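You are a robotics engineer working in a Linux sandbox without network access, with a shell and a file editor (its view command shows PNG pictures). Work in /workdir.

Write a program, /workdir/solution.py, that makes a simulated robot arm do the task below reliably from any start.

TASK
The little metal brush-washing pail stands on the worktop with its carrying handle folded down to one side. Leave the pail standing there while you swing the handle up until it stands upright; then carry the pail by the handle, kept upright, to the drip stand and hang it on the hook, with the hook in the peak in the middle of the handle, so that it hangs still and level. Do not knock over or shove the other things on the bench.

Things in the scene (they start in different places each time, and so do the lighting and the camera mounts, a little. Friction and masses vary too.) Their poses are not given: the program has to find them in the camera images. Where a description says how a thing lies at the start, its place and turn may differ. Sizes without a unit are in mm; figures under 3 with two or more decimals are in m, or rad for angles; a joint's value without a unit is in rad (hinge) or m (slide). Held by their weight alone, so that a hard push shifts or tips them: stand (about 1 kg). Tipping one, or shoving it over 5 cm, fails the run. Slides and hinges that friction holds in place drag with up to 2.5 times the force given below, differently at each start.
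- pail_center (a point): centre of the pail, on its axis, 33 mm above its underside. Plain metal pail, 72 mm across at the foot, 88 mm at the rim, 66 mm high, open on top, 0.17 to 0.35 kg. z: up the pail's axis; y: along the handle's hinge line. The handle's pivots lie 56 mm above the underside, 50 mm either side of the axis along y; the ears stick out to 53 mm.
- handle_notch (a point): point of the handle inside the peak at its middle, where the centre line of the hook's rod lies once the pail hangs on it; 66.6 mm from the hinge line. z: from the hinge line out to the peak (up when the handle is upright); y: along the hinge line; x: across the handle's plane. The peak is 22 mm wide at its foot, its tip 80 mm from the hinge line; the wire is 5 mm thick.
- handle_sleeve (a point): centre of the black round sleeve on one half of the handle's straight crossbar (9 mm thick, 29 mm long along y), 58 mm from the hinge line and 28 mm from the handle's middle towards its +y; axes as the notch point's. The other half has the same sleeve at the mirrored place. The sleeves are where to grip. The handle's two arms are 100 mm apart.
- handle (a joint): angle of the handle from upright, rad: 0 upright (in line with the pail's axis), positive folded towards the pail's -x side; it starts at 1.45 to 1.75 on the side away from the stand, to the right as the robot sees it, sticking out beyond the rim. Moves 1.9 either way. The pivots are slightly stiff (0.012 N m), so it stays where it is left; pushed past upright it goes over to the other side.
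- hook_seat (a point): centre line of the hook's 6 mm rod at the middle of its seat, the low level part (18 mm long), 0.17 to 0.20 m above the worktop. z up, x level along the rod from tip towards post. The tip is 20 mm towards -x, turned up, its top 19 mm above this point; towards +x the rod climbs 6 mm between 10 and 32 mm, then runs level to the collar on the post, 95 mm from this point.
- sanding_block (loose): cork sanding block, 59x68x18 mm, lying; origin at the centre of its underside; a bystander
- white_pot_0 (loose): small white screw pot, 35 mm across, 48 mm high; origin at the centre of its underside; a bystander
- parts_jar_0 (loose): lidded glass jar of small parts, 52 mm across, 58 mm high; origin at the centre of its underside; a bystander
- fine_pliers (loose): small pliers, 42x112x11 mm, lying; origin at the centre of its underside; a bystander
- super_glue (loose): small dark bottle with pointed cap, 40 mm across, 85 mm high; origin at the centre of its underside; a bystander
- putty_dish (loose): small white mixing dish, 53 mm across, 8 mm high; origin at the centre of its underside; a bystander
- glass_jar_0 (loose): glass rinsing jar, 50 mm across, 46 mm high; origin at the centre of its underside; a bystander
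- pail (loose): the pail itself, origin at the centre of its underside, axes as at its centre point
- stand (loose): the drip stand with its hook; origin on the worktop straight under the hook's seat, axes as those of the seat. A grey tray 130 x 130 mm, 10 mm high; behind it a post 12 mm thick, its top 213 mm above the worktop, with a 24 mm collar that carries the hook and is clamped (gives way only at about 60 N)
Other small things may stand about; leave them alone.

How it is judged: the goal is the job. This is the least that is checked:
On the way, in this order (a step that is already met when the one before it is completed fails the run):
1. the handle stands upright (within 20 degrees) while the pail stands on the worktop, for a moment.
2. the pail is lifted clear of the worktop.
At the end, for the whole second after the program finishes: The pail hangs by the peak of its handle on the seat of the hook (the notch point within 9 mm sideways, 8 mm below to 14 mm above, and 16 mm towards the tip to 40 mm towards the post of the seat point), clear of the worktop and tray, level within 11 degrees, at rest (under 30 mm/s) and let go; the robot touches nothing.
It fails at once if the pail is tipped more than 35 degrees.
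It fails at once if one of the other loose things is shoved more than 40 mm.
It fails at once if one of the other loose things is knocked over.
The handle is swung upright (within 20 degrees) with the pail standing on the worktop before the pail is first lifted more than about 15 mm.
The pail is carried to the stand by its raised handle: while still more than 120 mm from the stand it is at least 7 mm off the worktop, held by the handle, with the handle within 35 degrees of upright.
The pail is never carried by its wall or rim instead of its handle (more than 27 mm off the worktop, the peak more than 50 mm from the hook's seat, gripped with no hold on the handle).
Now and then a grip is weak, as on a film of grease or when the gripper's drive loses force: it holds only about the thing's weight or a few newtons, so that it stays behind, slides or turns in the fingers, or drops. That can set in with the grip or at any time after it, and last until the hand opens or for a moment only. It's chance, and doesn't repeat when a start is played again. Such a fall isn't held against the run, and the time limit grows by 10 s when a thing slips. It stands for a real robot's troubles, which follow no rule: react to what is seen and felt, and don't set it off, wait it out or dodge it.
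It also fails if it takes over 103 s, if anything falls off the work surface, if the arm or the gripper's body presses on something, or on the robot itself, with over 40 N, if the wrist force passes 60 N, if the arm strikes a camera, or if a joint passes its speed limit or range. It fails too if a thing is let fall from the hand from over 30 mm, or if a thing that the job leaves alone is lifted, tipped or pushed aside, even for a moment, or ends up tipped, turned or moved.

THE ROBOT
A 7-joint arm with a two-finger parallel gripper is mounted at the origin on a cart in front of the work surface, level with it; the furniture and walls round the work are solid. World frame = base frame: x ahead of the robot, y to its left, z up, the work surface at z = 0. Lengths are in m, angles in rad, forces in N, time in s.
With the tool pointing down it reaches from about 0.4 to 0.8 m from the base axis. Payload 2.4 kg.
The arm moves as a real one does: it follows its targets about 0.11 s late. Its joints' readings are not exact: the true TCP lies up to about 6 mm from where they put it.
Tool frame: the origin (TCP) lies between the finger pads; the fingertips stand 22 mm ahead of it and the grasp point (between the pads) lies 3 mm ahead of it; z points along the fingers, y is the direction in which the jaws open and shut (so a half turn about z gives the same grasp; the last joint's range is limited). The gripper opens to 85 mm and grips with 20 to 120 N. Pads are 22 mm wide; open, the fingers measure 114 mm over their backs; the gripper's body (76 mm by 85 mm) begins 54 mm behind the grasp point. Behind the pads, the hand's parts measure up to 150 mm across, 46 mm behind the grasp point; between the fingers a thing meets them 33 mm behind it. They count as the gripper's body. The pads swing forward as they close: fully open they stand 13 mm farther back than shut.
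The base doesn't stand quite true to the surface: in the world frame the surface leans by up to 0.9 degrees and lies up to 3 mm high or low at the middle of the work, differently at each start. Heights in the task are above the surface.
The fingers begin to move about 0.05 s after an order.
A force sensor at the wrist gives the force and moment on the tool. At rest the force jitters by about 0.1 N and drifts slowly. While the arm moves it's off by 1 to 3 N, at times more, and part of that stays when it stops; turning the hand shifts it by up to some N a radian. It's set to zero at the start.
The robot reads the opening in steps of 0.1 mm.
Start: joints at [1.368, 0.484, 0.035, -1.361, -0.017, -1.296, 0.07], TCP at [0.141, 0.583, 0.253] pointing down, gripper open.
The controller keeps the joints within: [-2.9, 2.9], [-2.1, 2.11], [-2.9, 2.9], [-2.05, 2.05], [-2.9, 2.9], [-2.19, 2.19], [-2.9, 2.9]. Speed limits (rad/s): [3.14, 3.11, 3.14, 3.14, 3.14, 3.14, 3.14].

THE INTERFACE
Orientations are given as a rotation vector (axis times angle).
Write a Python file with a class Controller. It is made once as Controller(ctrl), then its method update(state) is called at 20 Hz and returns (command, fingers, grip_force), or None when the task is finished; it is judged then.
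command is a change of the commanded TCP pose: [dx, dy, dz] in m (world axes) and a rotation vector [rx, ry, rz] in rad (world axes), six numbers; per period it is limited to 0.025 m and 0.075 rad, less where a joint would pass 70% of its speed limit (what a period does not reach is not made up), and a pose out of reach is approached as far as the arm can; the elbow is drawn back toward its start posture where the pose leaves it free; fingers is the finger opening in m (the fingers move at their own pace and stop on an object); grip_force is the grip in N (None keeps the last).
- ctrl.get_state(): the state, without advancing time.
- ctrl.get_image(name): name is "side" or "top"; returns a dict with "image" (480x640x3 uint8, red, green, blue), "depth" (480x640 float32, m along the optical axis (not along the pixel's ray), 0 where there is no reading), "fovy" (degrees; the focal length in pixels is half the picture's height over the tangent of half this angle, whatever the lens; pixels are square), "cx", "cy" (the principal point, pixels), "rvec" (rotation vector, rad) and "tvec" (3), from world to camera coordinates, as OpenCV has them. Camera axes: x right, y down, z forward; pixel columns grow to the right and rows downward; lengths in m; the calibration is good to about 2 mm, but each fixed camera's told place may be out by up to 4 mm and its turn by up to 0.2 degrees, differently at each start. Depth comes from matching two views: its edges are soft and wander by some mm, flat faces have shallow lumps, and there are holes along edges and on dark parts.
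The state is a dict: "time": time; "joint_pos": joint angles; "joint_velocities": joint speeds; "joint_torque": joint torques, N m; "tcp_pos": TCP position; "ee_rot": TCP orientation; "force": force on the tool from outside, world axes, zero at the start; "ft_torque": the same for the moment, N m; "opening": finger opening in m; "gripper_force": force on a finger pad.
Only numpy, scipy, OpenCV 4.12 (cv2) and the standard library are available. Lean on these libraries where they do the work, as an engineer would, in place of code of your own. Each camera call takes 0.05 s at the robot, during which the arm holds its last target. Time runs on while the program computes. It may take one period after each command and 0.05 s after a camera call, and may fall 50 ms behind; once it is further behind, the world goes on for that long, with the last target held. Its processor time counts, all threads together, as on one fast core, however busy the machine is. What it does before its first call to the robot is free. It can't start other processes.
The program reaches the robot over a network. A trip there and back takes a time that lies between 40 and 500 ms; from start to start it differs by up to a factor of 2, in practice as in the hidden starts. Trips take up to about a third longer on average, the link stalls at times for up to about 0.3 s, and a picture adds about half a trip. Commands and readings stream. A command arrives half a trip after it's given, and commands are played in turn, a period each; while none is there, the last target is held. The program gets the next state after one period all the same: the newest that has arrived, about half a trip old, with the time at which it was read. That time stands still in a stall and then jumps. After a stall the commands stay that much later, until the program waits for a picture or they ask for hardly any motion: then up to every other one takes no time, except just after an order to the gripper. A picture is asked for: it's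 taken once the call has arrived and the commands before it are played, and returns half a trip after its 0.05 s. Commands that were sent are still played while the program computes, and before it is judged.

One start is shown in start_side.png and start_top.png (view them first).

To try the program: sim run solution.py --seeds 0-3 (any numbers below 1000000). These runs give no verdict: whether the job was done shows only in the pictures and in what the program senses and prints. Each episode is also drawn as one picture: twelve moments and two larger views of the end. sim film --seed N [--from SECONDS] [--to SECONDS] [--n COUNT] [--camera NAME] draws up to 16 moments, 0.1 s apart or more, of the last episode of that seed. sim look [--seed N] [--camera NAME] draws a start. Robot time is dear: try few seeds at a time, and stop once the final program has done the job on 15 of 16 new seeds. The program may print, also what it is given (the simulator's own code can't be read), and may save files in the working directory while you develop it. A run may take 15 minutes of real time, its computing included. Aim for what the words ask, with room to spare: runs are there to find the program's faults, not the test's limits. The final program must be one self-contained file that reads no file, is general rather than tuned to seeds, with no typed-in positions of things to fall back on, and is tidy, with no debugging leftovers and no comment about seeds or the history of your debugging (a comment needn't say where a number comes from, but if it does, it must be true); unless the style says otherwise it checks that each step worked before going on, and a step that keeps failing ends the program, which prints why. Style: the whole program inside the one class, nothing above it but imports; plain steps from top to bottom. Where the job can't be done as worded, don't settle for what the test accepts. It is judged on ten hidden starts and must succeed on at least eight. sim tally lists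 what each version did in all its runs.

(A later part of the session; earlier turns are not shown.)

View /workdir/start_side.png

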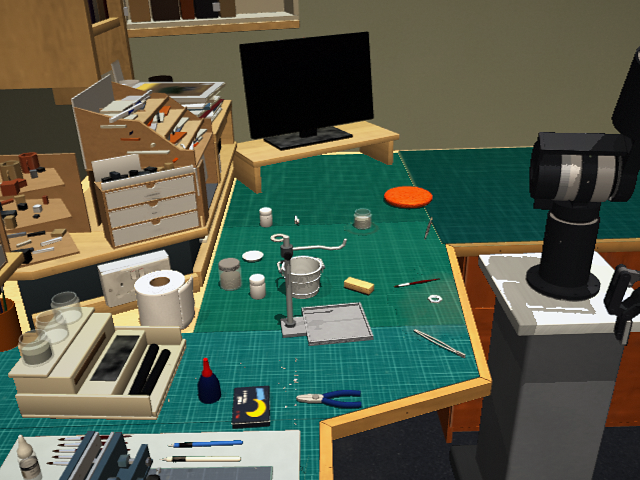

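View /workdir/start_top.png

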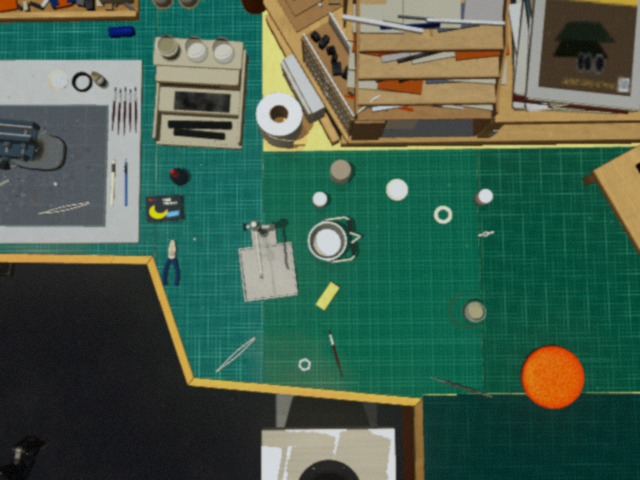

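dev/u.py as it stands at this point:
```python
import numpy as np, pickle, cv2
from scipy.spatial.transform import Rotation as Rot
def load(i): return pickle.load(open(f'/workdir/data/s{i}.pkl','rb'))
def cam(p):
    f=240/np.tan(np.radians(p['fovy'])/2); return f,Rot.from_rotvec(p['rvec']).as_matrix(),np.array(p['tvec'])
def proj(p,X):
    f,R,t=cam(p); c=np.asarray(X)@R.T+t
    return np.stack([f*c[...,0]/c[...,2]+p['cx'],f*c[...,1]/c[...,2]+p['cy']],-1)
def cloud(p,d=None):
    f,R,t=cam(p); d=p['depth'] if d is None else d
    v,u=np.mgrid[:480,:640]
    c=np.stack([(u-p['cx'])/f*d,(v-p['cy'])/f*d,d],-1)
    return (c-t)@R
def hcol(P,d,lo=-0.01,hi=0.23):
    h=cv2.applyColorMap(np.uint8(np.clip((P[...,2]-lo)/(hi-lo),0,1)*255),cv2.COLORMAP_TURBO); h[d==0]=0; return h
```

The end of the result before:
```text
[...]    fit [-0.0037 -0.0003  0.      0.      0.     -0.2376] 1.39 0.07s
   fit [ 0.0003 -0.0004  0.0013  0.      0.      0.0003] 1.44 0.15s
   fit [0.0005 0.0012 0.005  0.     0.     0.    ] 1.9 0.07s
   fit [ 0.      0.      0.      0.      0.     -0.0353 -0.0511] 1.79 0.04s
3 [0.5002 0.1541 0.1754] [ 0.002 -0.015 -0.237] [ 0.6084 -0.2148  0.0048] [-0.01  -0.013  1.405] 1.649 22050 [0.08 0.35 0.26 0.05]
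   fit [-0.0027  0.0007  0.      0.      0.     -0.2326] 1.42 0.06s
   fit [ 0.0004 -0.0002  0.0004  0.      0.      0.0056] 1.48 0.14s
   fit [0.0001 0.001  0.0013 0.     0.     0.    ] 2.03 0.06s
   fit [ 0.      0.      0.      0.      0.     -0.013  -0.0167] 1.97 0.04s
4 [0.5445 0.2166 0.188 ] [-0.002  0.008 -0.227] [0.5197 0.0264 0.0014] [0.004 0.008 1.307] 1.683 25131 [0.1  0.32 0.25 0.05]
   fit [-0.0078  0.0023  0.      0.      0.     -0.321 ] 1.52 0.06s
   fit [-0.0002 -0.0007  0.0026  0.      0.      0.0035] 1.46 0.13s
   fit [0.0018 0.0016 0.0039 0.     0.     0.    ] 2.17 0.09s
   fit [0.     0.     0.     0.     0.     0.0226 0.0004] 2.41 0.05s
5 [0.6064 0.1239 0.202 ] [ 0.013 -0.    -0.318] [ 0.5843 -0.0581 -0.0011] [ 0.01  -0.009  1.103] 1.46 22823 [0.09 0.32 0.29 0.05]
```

```bash
cd /workdir; cat > dev/tail.py <<'E'

import pickle, time
Base = Controller
class Controller(Base):
    DROP = None
    def __init__(s, ctrl):
        s.log=[]; s.pics=[]; s.marks=[]
        class Rec:
            def get_image(_, n):
                p=ctrl.get_image(n); s.pics.append((n,p,s.state)); return p
        super().__init__(Rec())
    def update(s, st):
        try: r=super().update(st)
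        except Exception:
            import traceback; print(traceback.format_exc()); r=None
        s.log.append((st,s.target,s.fingers))
        if r is None:
            fn='/workdir/data/run_%d.pkl'%(time.time_ns()%10**9)
            pickle.dump(dict(log=s.log,pics=s.pics,marks=s.marks,shift=s.pixel_shift,seat=s.seat,surface=s.surface),open(fn,'wb')); print(fn)
        return r
    def say(s,*a):
        s.marks.append((s.state['time'],len(s.log),len(s.pics),a)); print('%.1f'%s.state['time'],*a)
    def best_fit(s,f,sp):
        r=Base.best_fit(f,sp); s.fits=getattr(s,'fits',[])+[round(float(r[1]),2)]; return r
    def sc(s):
        f,s.fits=s.fits,[]; return f
    def show(s,T): return '%s %s'%((T[:3,3]*1e3).round(1),np.degrees(Rotation.from_matrix(T[:3,:3]).as_euler('xyz')).round(1))
    def find_hook(s,v):
        s.say('shift',{k:x.round(1) for k,x in s.pixel_shift.items()},s.sc()); r=super().find_hook(v); s.say('seat',s.show(r),s.sc()); return r
    def find_pail(s,v):
        r=super().find_pail(v); s.say('pail',s.show(r[0]),'handle %.1f'%np.degrees(r[1]),s.sc(),*(['notch',s.show(inv(s.seat)@s.handle_frame(r)@s.frame((0,0,s.NOTCH)))] if s.is_on_hook(r) else [])); return r
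    def find_held_handle(s,h):
        r=super().find_held_handle(h); N=s.frame((0,0,s.NOTCH)); s.say('held',None if r is None else s.show(inv(h@N)@r@N),s.sc()); return r
    def lower(s,d,speed):
        s.say('lower'); r=yield from super().lower(d,speed); s.say('touch',r and round(r*1e3,1),s.state['force'].round(1)); return r
for _n in 'swing_handle_up grip carry_to_hook hang let_go_and_stand_back'.split():
    def _w(n):
        def f(s,*a):
            s.say(n); return (yield from getattr(Base,n)(s,*a))
        return f
    setattr(Controller,_n,_w(_n))
E
cat > dev/go.sh <<'E'
#!/bin/bash
# usage: go.sh seeds [extra.py]
cd /workdir; cat solution.py dev/tail.py $2 > dev/logged.py
sim run dev/logged.py --seeds $1 | tee /tmp/out.txt
awk '/^seed [0-9]+:/{s=$2; sub(":","",s)} /data\/run_/{system("mv "$1" /workdir/data/r" s ".pkl")}' /tmp/out.txt
E
chmod +x dev/go.sh; dev/go.sh 0
```

```text
seed 0: ran (65.7 s, 1.62 s of it while the program computed)
  peaks (forces smoothed over 0.04 s; joint_speed as a share of its limit): {'wrist_N': 11.73, 'joint_speed': 0.63}
  printed:
    9.3 shift {'top': array([-2.2,  0.1]), 'side': array([1.4, 2.9])} [1.22, 1.46]
    9.3 seat [664.9 141.6 200.2] [ 0.5 -0.1  9.2] [1.29, 1.39]
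    9.3 pail [542.5 -22.6   2.4] [ 0.3 -0.4 60.3] handle 92.0 [2.09, 2.15]
    9.3 swing_handle_up
    18.6 let_go_and_stand_back
    21.0 pail [564.5  -5.2   2.1] [ 0.4 -0.4 45.1] handle 41.1 [1.97, 2.0]
    21.0 swing_handle_up
    28.4 let_go_and_stand_back
    31.2 pail [5.77e+02 2.00e-01 2.10e+00] [ 0.5 -0.3 34. ] handle 23.5 [2.0, 1.16]
    31.2 swing_handle_up
    37.9 let_go_and_stand_back
    40.5 pail [586.2   2.9   2.2] [ 0.5 -0.2 22.1] handle 17.0 [2.05, 0.82]
    40.5 swing_handle_up
    47.2 let_go_and_stand_back
    50.0 pail [594.    2.8   2. ] [ 0.5 -0.1 13.5] handle 13.4 [1.99, 0.69]
    50.0 swing_handle_up
    57.2 let_go_and_stand_back
    60.2 pail [600.6   3.2   2. ] [ -0.5  -0.  179.8] handle -3.9 [1.97, 0.76]
    60.2 grip
    Stopped: the hand has run into something.
    /workdir/data/run_871187467.pkl
seed 0 drawn, picture: /workdir/pics/film_8_0.png
1 run
```

```bash
cd /workdir; sim film --seed 0 --from 12.5 --to 19.5 --n 16; cat > dev/lg.py <<'E'
from u import *
import sys
d=pickle.load(open(f'/workdir/data/r{sys.argv[1]}.pkl','rb')); a,b=float(sys.argv[2]),float(sys.argv[3]); k=int(sys.argv[4]) if len(sys.argv)>4 else 2
for s,T,f in d['log'][::k]:
    if a<=s['time']<=b: print('%.2f'%s['time'],'F',s['force'].round(1),'M',s['ft_torque'].round(2),'p',(s['tcp_pos']*1e3).round(1),'cmd',(T[:3,3]*1e3).round(1),'op %.1f/%.1f g %.1f'%(s['opening']*1e3,f*1e3,s['gripper_force']))
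E
cd dev; python3 lg.py 0 12 19.5 3; python3 lg.py 0 63 66 2
```

View /workdir/pics/film_8_0.png

```text
picture: /workdir/pics/part_0_0.png
12.13 F [ 1.  -1.2  0.6] M [-0.38  0.18 -0.03] p [486.9 -56.5 251.3] cmd [485.9 -56.2 181.7] op 85.0/85.0 g 0.0
12.28 F [ 0.5  0.1 -0.4] M [-0.41  0.22 -0.03] p [487.4 -57.2 216.8] cmd [485.9 -56.2 142.7] op 85.0/85.0 g 0.0
12.43 F [-0.8 -0.1  1. ] M [-0.43  0.25 -0.02] p [486.9 -57.  175.2] cmd [485.9 -56.2 113.9] op 85.0/85.0 g 0.0
12.57 F [ 0.1  2.3 -0.3] M [-0.43  0.22 -0.03] p [486.4 -57.1 141. ] cmd [485.9 -56.2  99.7] op 85.0/85.0 g 0.0
12.72 F [ 0.3 -1.1  0.1] M [-0.44  0.23 -0.03] p [486.  -56.8 111.5] cmd [485.9 -56.2  98.7] op 85.0/85.0 g 0.0
12.88 F [ 0.1 -0.5 -0.4] M [-0.44  0.23  0.  ] p [485.8 -56.5  99.3] cmd [485.9 -56.2  98.7] op 85.0/85.0 g 0.0
13.03 F [ 0.5 -1.1  0. ] M [-0.41  0.2  -0.01] p [486.1 -56.5  98.7] cmd [486.3 -55.5  98. ] op 85.0/85.0 g 0.0
13.17 F [ 0.5 -0.6  0.4] M [-0.42  0.23 -0.02] p [486.2 -56.5  98.8] cmd [488.  -52.5  94.5] op 85.0/85.0 g 0.0
13.33 F [ 0.5 -0.9  0.3] M [-0.41  0.22 -0.04] p [486.9 -56.   98.3] cmd [490.7 -47.8  89.2] op 85.0/85.0 g 0.0
13.47 F [-0.5 -0.6  0.7] M [-0.42  0.21 -0.01] p [488.5 -53.   94.6] cmd [493.8 -42.2  82.9] op 85.0/85.0 g 0.0
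13.62 F [-0.5 -0.8 -0.6] M [-0.43  0.23 -0.02] p [491.1 -47.3  88.6] cmd [496.9 -36.6  76.6] op 85.0/85.0 g 0.0
13.78 F [ 0.3 -1.1  0.8] M [-0.43  0.23 -0.02] p [494.4 -41.1  81.7] cmd [499.6 -31.9  71.3] op 85.0/85.0 g 0.0
13.93 F [-0.3 -1.1  0.4] M [-0.42  0.22 -0.02] p [497.4 -35.5  75.5] cmd [501.3 -28.9  67.9] op 85.0/85.0 g 0.0
14.08 F [ 0.2 -0.4  1.1] M [-0.43  0.21 -0.02] p [499.9 -31.1  70.5] cmd [501.7 -28.2  67.2] op 85.0/85.0 g 0.0
14.23 F [ 0.3 -0.7  0. ] M [-0.43  0.22 -0.04] p [501.3 -28.6  67.6] cmd [501.6 -28.3  68.9] op 85.0/85.0 g 0.0
14.37 F [ 0.1 -0.7  0.2] M [-0.42  0.23 -0.04] p [501.6 -28.   67.2] cmd [501.5 -28.7  72.3] op 85.0/85.0 g 0.0
14.53 F [ 0.5 -0.7  0.4] M [-0.43  0.23 -0.04] p [501.8 -27.5  68.5] cmd [501.  -29.6  77. ] op 85.0/85.0 g 0.0
14.68 F [ 0.4 -0.6 -0. ] M [-0.41  0.21 -0.02] p [501.3 -27.9  72.8] cmd [499.8 -31.8  82.6] op 85.0/81.0 g 0.0
14.82 F [-0.2 -0.4  0.1] M [-0.43  0.23 -0.03] p [500.3 -29.2  77.5] cmd [497.2 -36.2  88.7] op 83.6/73.4 g 0.0
14.96 F [-0.4 -1.1 -0.3] M [-0.54  0.35 -0.  ] p [499.2 -31.   82.5] cmd [495.1 -40.1  96.5] op 78.1/62.7 g 0.4
15.12 F [-0.4 -1.2 -0.4] M [-0.57  0.38  0.02] p [497.  -35.5  89.2] cmd [493.8 -42.4 106.1] op 68.9/47.7 g 0.5
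15.28 F [-0.2 -1.4 -1.1] M [-0.56  0.36  0.02] p [494.8 -40.1  97.7] cmd [494.6 -41.2 114.1] op 56.2/32.1 g 0.4
15.43 F [ 0.6 -1.  -0.1] M [-0.52  0.32  0.01] p [493.9 -42.6 107.7] cmd [495.6 -39.4 115.7] op 38.5/30.4 g 0.3
15.58 F [ 0.4 -2.  -0.4] M [-0.49  0.23 -0.04] p [494.4 -42.1 114.6] cmd [496.8 -37.3 116.6] op 31.1/28.7 g 0.2
15.72 F [ 0.9 -1.1  0.1] M [-0.45  0.28 -0.01] p [495.3 -39.8 116.3] cmd [498.1 -35.  117.3] op 29.4/27.0 g 0.2
15.88 F [ 0.3 -1.2 -0.3] M [-0.46  0.27 -0.01] p [496.5 -37.5 117.2] cmd [499.6 -32.5 118.3] op 27.7/26.0 g 0.2
16.03 F [ 0.6 -1.4  0.1] M [-0.41  0.25  0.01] p [497.8 -34.9 117.9] cmd [501.2 -29.7 119.5] op 26.0/26.0 g 0.2
16.17 F [-0.2 -1.6 -0.2] M [-0.41  0.23 -0.01] p [499.1 -32.6 118.8] cmd [502.9 -26.6 120.6] op 26.0/26.0 g 0.2
16.32 F [ 0.6 -1.3 -0.2] M [-0.37  0.22 -0.01] p [500.7 -29.6 120. ] cmd [504.6 -23.6 121.4] op 26.0/26.0 g 0.2
16.48 F [-0.3 -1.1 -0.2] M [-0.33  0.2  -0.02] p [502.4 -26.6 121.1] cmd [506.3 -20.7 121.8] op 26.0/26.0 g 0.2
16.62 F [ 0.3 -0.8 -0.6] M [-0.32  0.18 -0.01] p [504.1 -23.6 122. ] cmd [507.9 -17.8 122.2] op 26.0/26.0 g 0.2
16.77 F [-0.7 -0.9  0.1] M [-0.29  0.17 -0.01] p [505.3 -21.5 122.4] cmd [509.5 -15.1 122.5] op 26.0/26.0 g 0.2
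16.91 F [ 0.6 -1.2 -0.2] M [-0.26  0.18 -0.  ] p [507.5 -19.1 123.7] cmd [511.  -12.4 122.6] op 26.0/26.0 g 0.2
17.08 F [ 0.3 -1.6  0.9] M [-0.23  0.14 -0.  ] p [509.6 -15.8 124.2] cmd [512.4 -10.  122.7] op 26.0/26.0 g 0.2
17.23 F [ 0.3 -1.7 -0.1] M [-0.23  0.14 -0.01] p [511.1 -13.1 124.3] cmd [513.7  -7.7 122.5] op 26.0/26.0 g 0.2
17.38 F [-0.  -1.4 -1. ] M [-0.2   0.11 -0.01] p [512.4 -10.7 124.3] cmd [514.8  -5.7 122.3] op 26.0/26.0 g 0.2
17.52 F [ 0.2 -0.3 -1.1] M [-0.16  0.12 -0.  ] p [513.7  -8.6 124.2] cmd [515.8  -4.  122. ] op 26.0/26.0 g 0.2
17.68 F [-0.7 -0.4 -0.4] M [-0.14  0.12 -0.03] p [514.9  -6.4 123.9] cmd [516.7  -2.5 121.7] op 26.0/26.0 g 0.2
17.83 F [ 0.1 -0.7  0.5] M [-0.14  0.09  0.  ] p [516.   -4.4 123.2] cmd [517.4  -1.3 121.4] op 26.0/26.0 g 0.2
17.98 F [-0.8 -0.5  0.4] M [-0.14  0.05 -0.01] p [516.7  -2.7 122.2] cmd [ 5.178e+02 -5.000e-01  1.212e+02] op 26.0/26.0 g 0.2
18.12 F [-0.2 -1.1  0.4] M [-0.11  0.06 -0.  ] p [517.3  -1.4 121.6] cmd [518.1  -0.  121.1] op 26.0/26.0 g 0.2
18.27 F [-0.2 -1.2  0.4] M [-0.1   0.07 -0.02] p [ 5.178e+02 -5.000e-01  1.213e+02] cmd [ 5.178e+02 -5.000e-01  1.211e+02] op 26.0/26.0 g 0.2
18.38 F [ 0.  -0.9  1. ] M [-0.12  0.07 -0.01] p [ 5.180e+02 -1.000e-01  1.212e+02] cmd [515.   -5.4 121.1] op 26.0/26.0 g 0.3
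18.58 F [ 0.2 -0.6  0.3] M [-0.02 -0.01 -0.02] p [ 5.181e+02 -3.000e-01  1.211e+02] cmd [513.9  -7.3 121.8] op 26.0/26.0 g 0.0
18.71 F [ 0.8 -0.2  0.3] M [-0.03 -0.   -0.  ] p [516.2  -3.  120.7] cmd [513.9  -7.4 131.2] op 26.0/26.0 g 0.0
18.88 F [ 0.8 -0.  -0.3] M [-0.04 -0.06 -0.01] p [514.1  -7.  121.6] cmd [513.9  -7.6 146.1] op 26.0/26.0 g 0.0
19.02 F [-0.3 -1.3 -0.8] M [-0.05 -0.   -0.01] p [512.6  -7.7 129.1] cmd [513.9  -7.7 160. ] op 26.0/26.0 g 0.0
19.18 F [-0.8 -1.1  1.1] M [-0.02 -0.02 -0.  ] p [513.8  -7.8 145.6] cmd [514.   -7.7 166. ] op 26.0/26.0 g 0.0
19.33 F [-0.3 -1.4 -1.2] M [-0.03  0.01 -0.02] p [514.2  -8.1 159.8] cmd [514.   -7.7 178.2] op 26.0/26.0 g 0.0
19.48 F [ 0.2 -0.9 -0.5] M [-0.04 -0.02 -0.  ] p [514.1  -8.5 166.5] cmd [514.   -7.7 212.1] op 26.0/26.0 g 0.0
63.06 F [-1.9  0.7  2.2] M [-0.02 -0.02  0.  ] p [601.6  32.9 255.7] cmd [600.8  31.7 192.6] op 30.0/30.0 g 0.0
63.17 F [-0.  -0.5  1.9] M [-0.03 -0.02 -0.03] p [601.7  32.2 240.3] cmd [600.8  31.7 179.6] op 30.0/30.0 g 0.0
63.26 F [ 0.4 -2.2 -0.4] M [-0.06  0.   -0.02] p [600.9  31.5 221.9] cmd [600.8  31.7 171.9] op 30.0/30.0 g 0.0
63.37 F [ 0.3 -1.8 -0.8] M [-0.05  0.   -0.01] p [600.4  31.1 200.7] cmd [600.8  31.7 169.3] op 30.0/30.0 g 0.0
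63.45 F [-0.4  0.8  1.5] M [-0.04  0.01  0.  ] p [600.2  31.  187.6] cmd [600.8  31.7 167.6] op 30.0/30.0 g 0.0
63.57 F [ 0.1 -0.3 -0.4] M [-0.05 -0.01 -0.01] p [600.3  30.9 175.3] cmd [600.8  31.7 163. ] op 30.0/30.0 g 0.0
63.66 F [ 0.3 -0.9 -0.6] M [-0.05 -0.01 -0.02] p [600.5  30.9 170.8] cmd [600.8  31.8 156.3] op 30.0/30.0 g 0.0
63.77 F [ 0.6 -1.2  0. ] M [-0.06  0.01 -0.01] p [601.   31.  169.2] cmd [600.8  31.8 148.4] op 30.0/30.0 g 0.0
63.86 F [ 0.1 -1.2 -0.5] M [-0.06 -0.02 -0.02] p [601.3  31.6 166.4] cmd [600.8  31.9 140.1] op 30.0/30.0 g 0.0
63.96 F [-0.7  0.1  0.5] M [-0.04 -0.02 -0.01] p [601.1  32.2 160.3] cmd [600.8  32.  132.3] op 30.0/30.0 g 0.0
64.07 F [-0.6 -0.9  0.6] M [-0.05 -0.01 -0.01] p [600.8  32.2 151.7] cmd [600.8  32.1 125.6] op 30.0/30.0 g 0.0
64.17 F [0.1 0.3 2.9] M [ 0.01  0.04 -0.02] p [600.7  32.1 143.2] cmd [600.8  32.1 121. ] op 30.0/30.0 g 1.2
```

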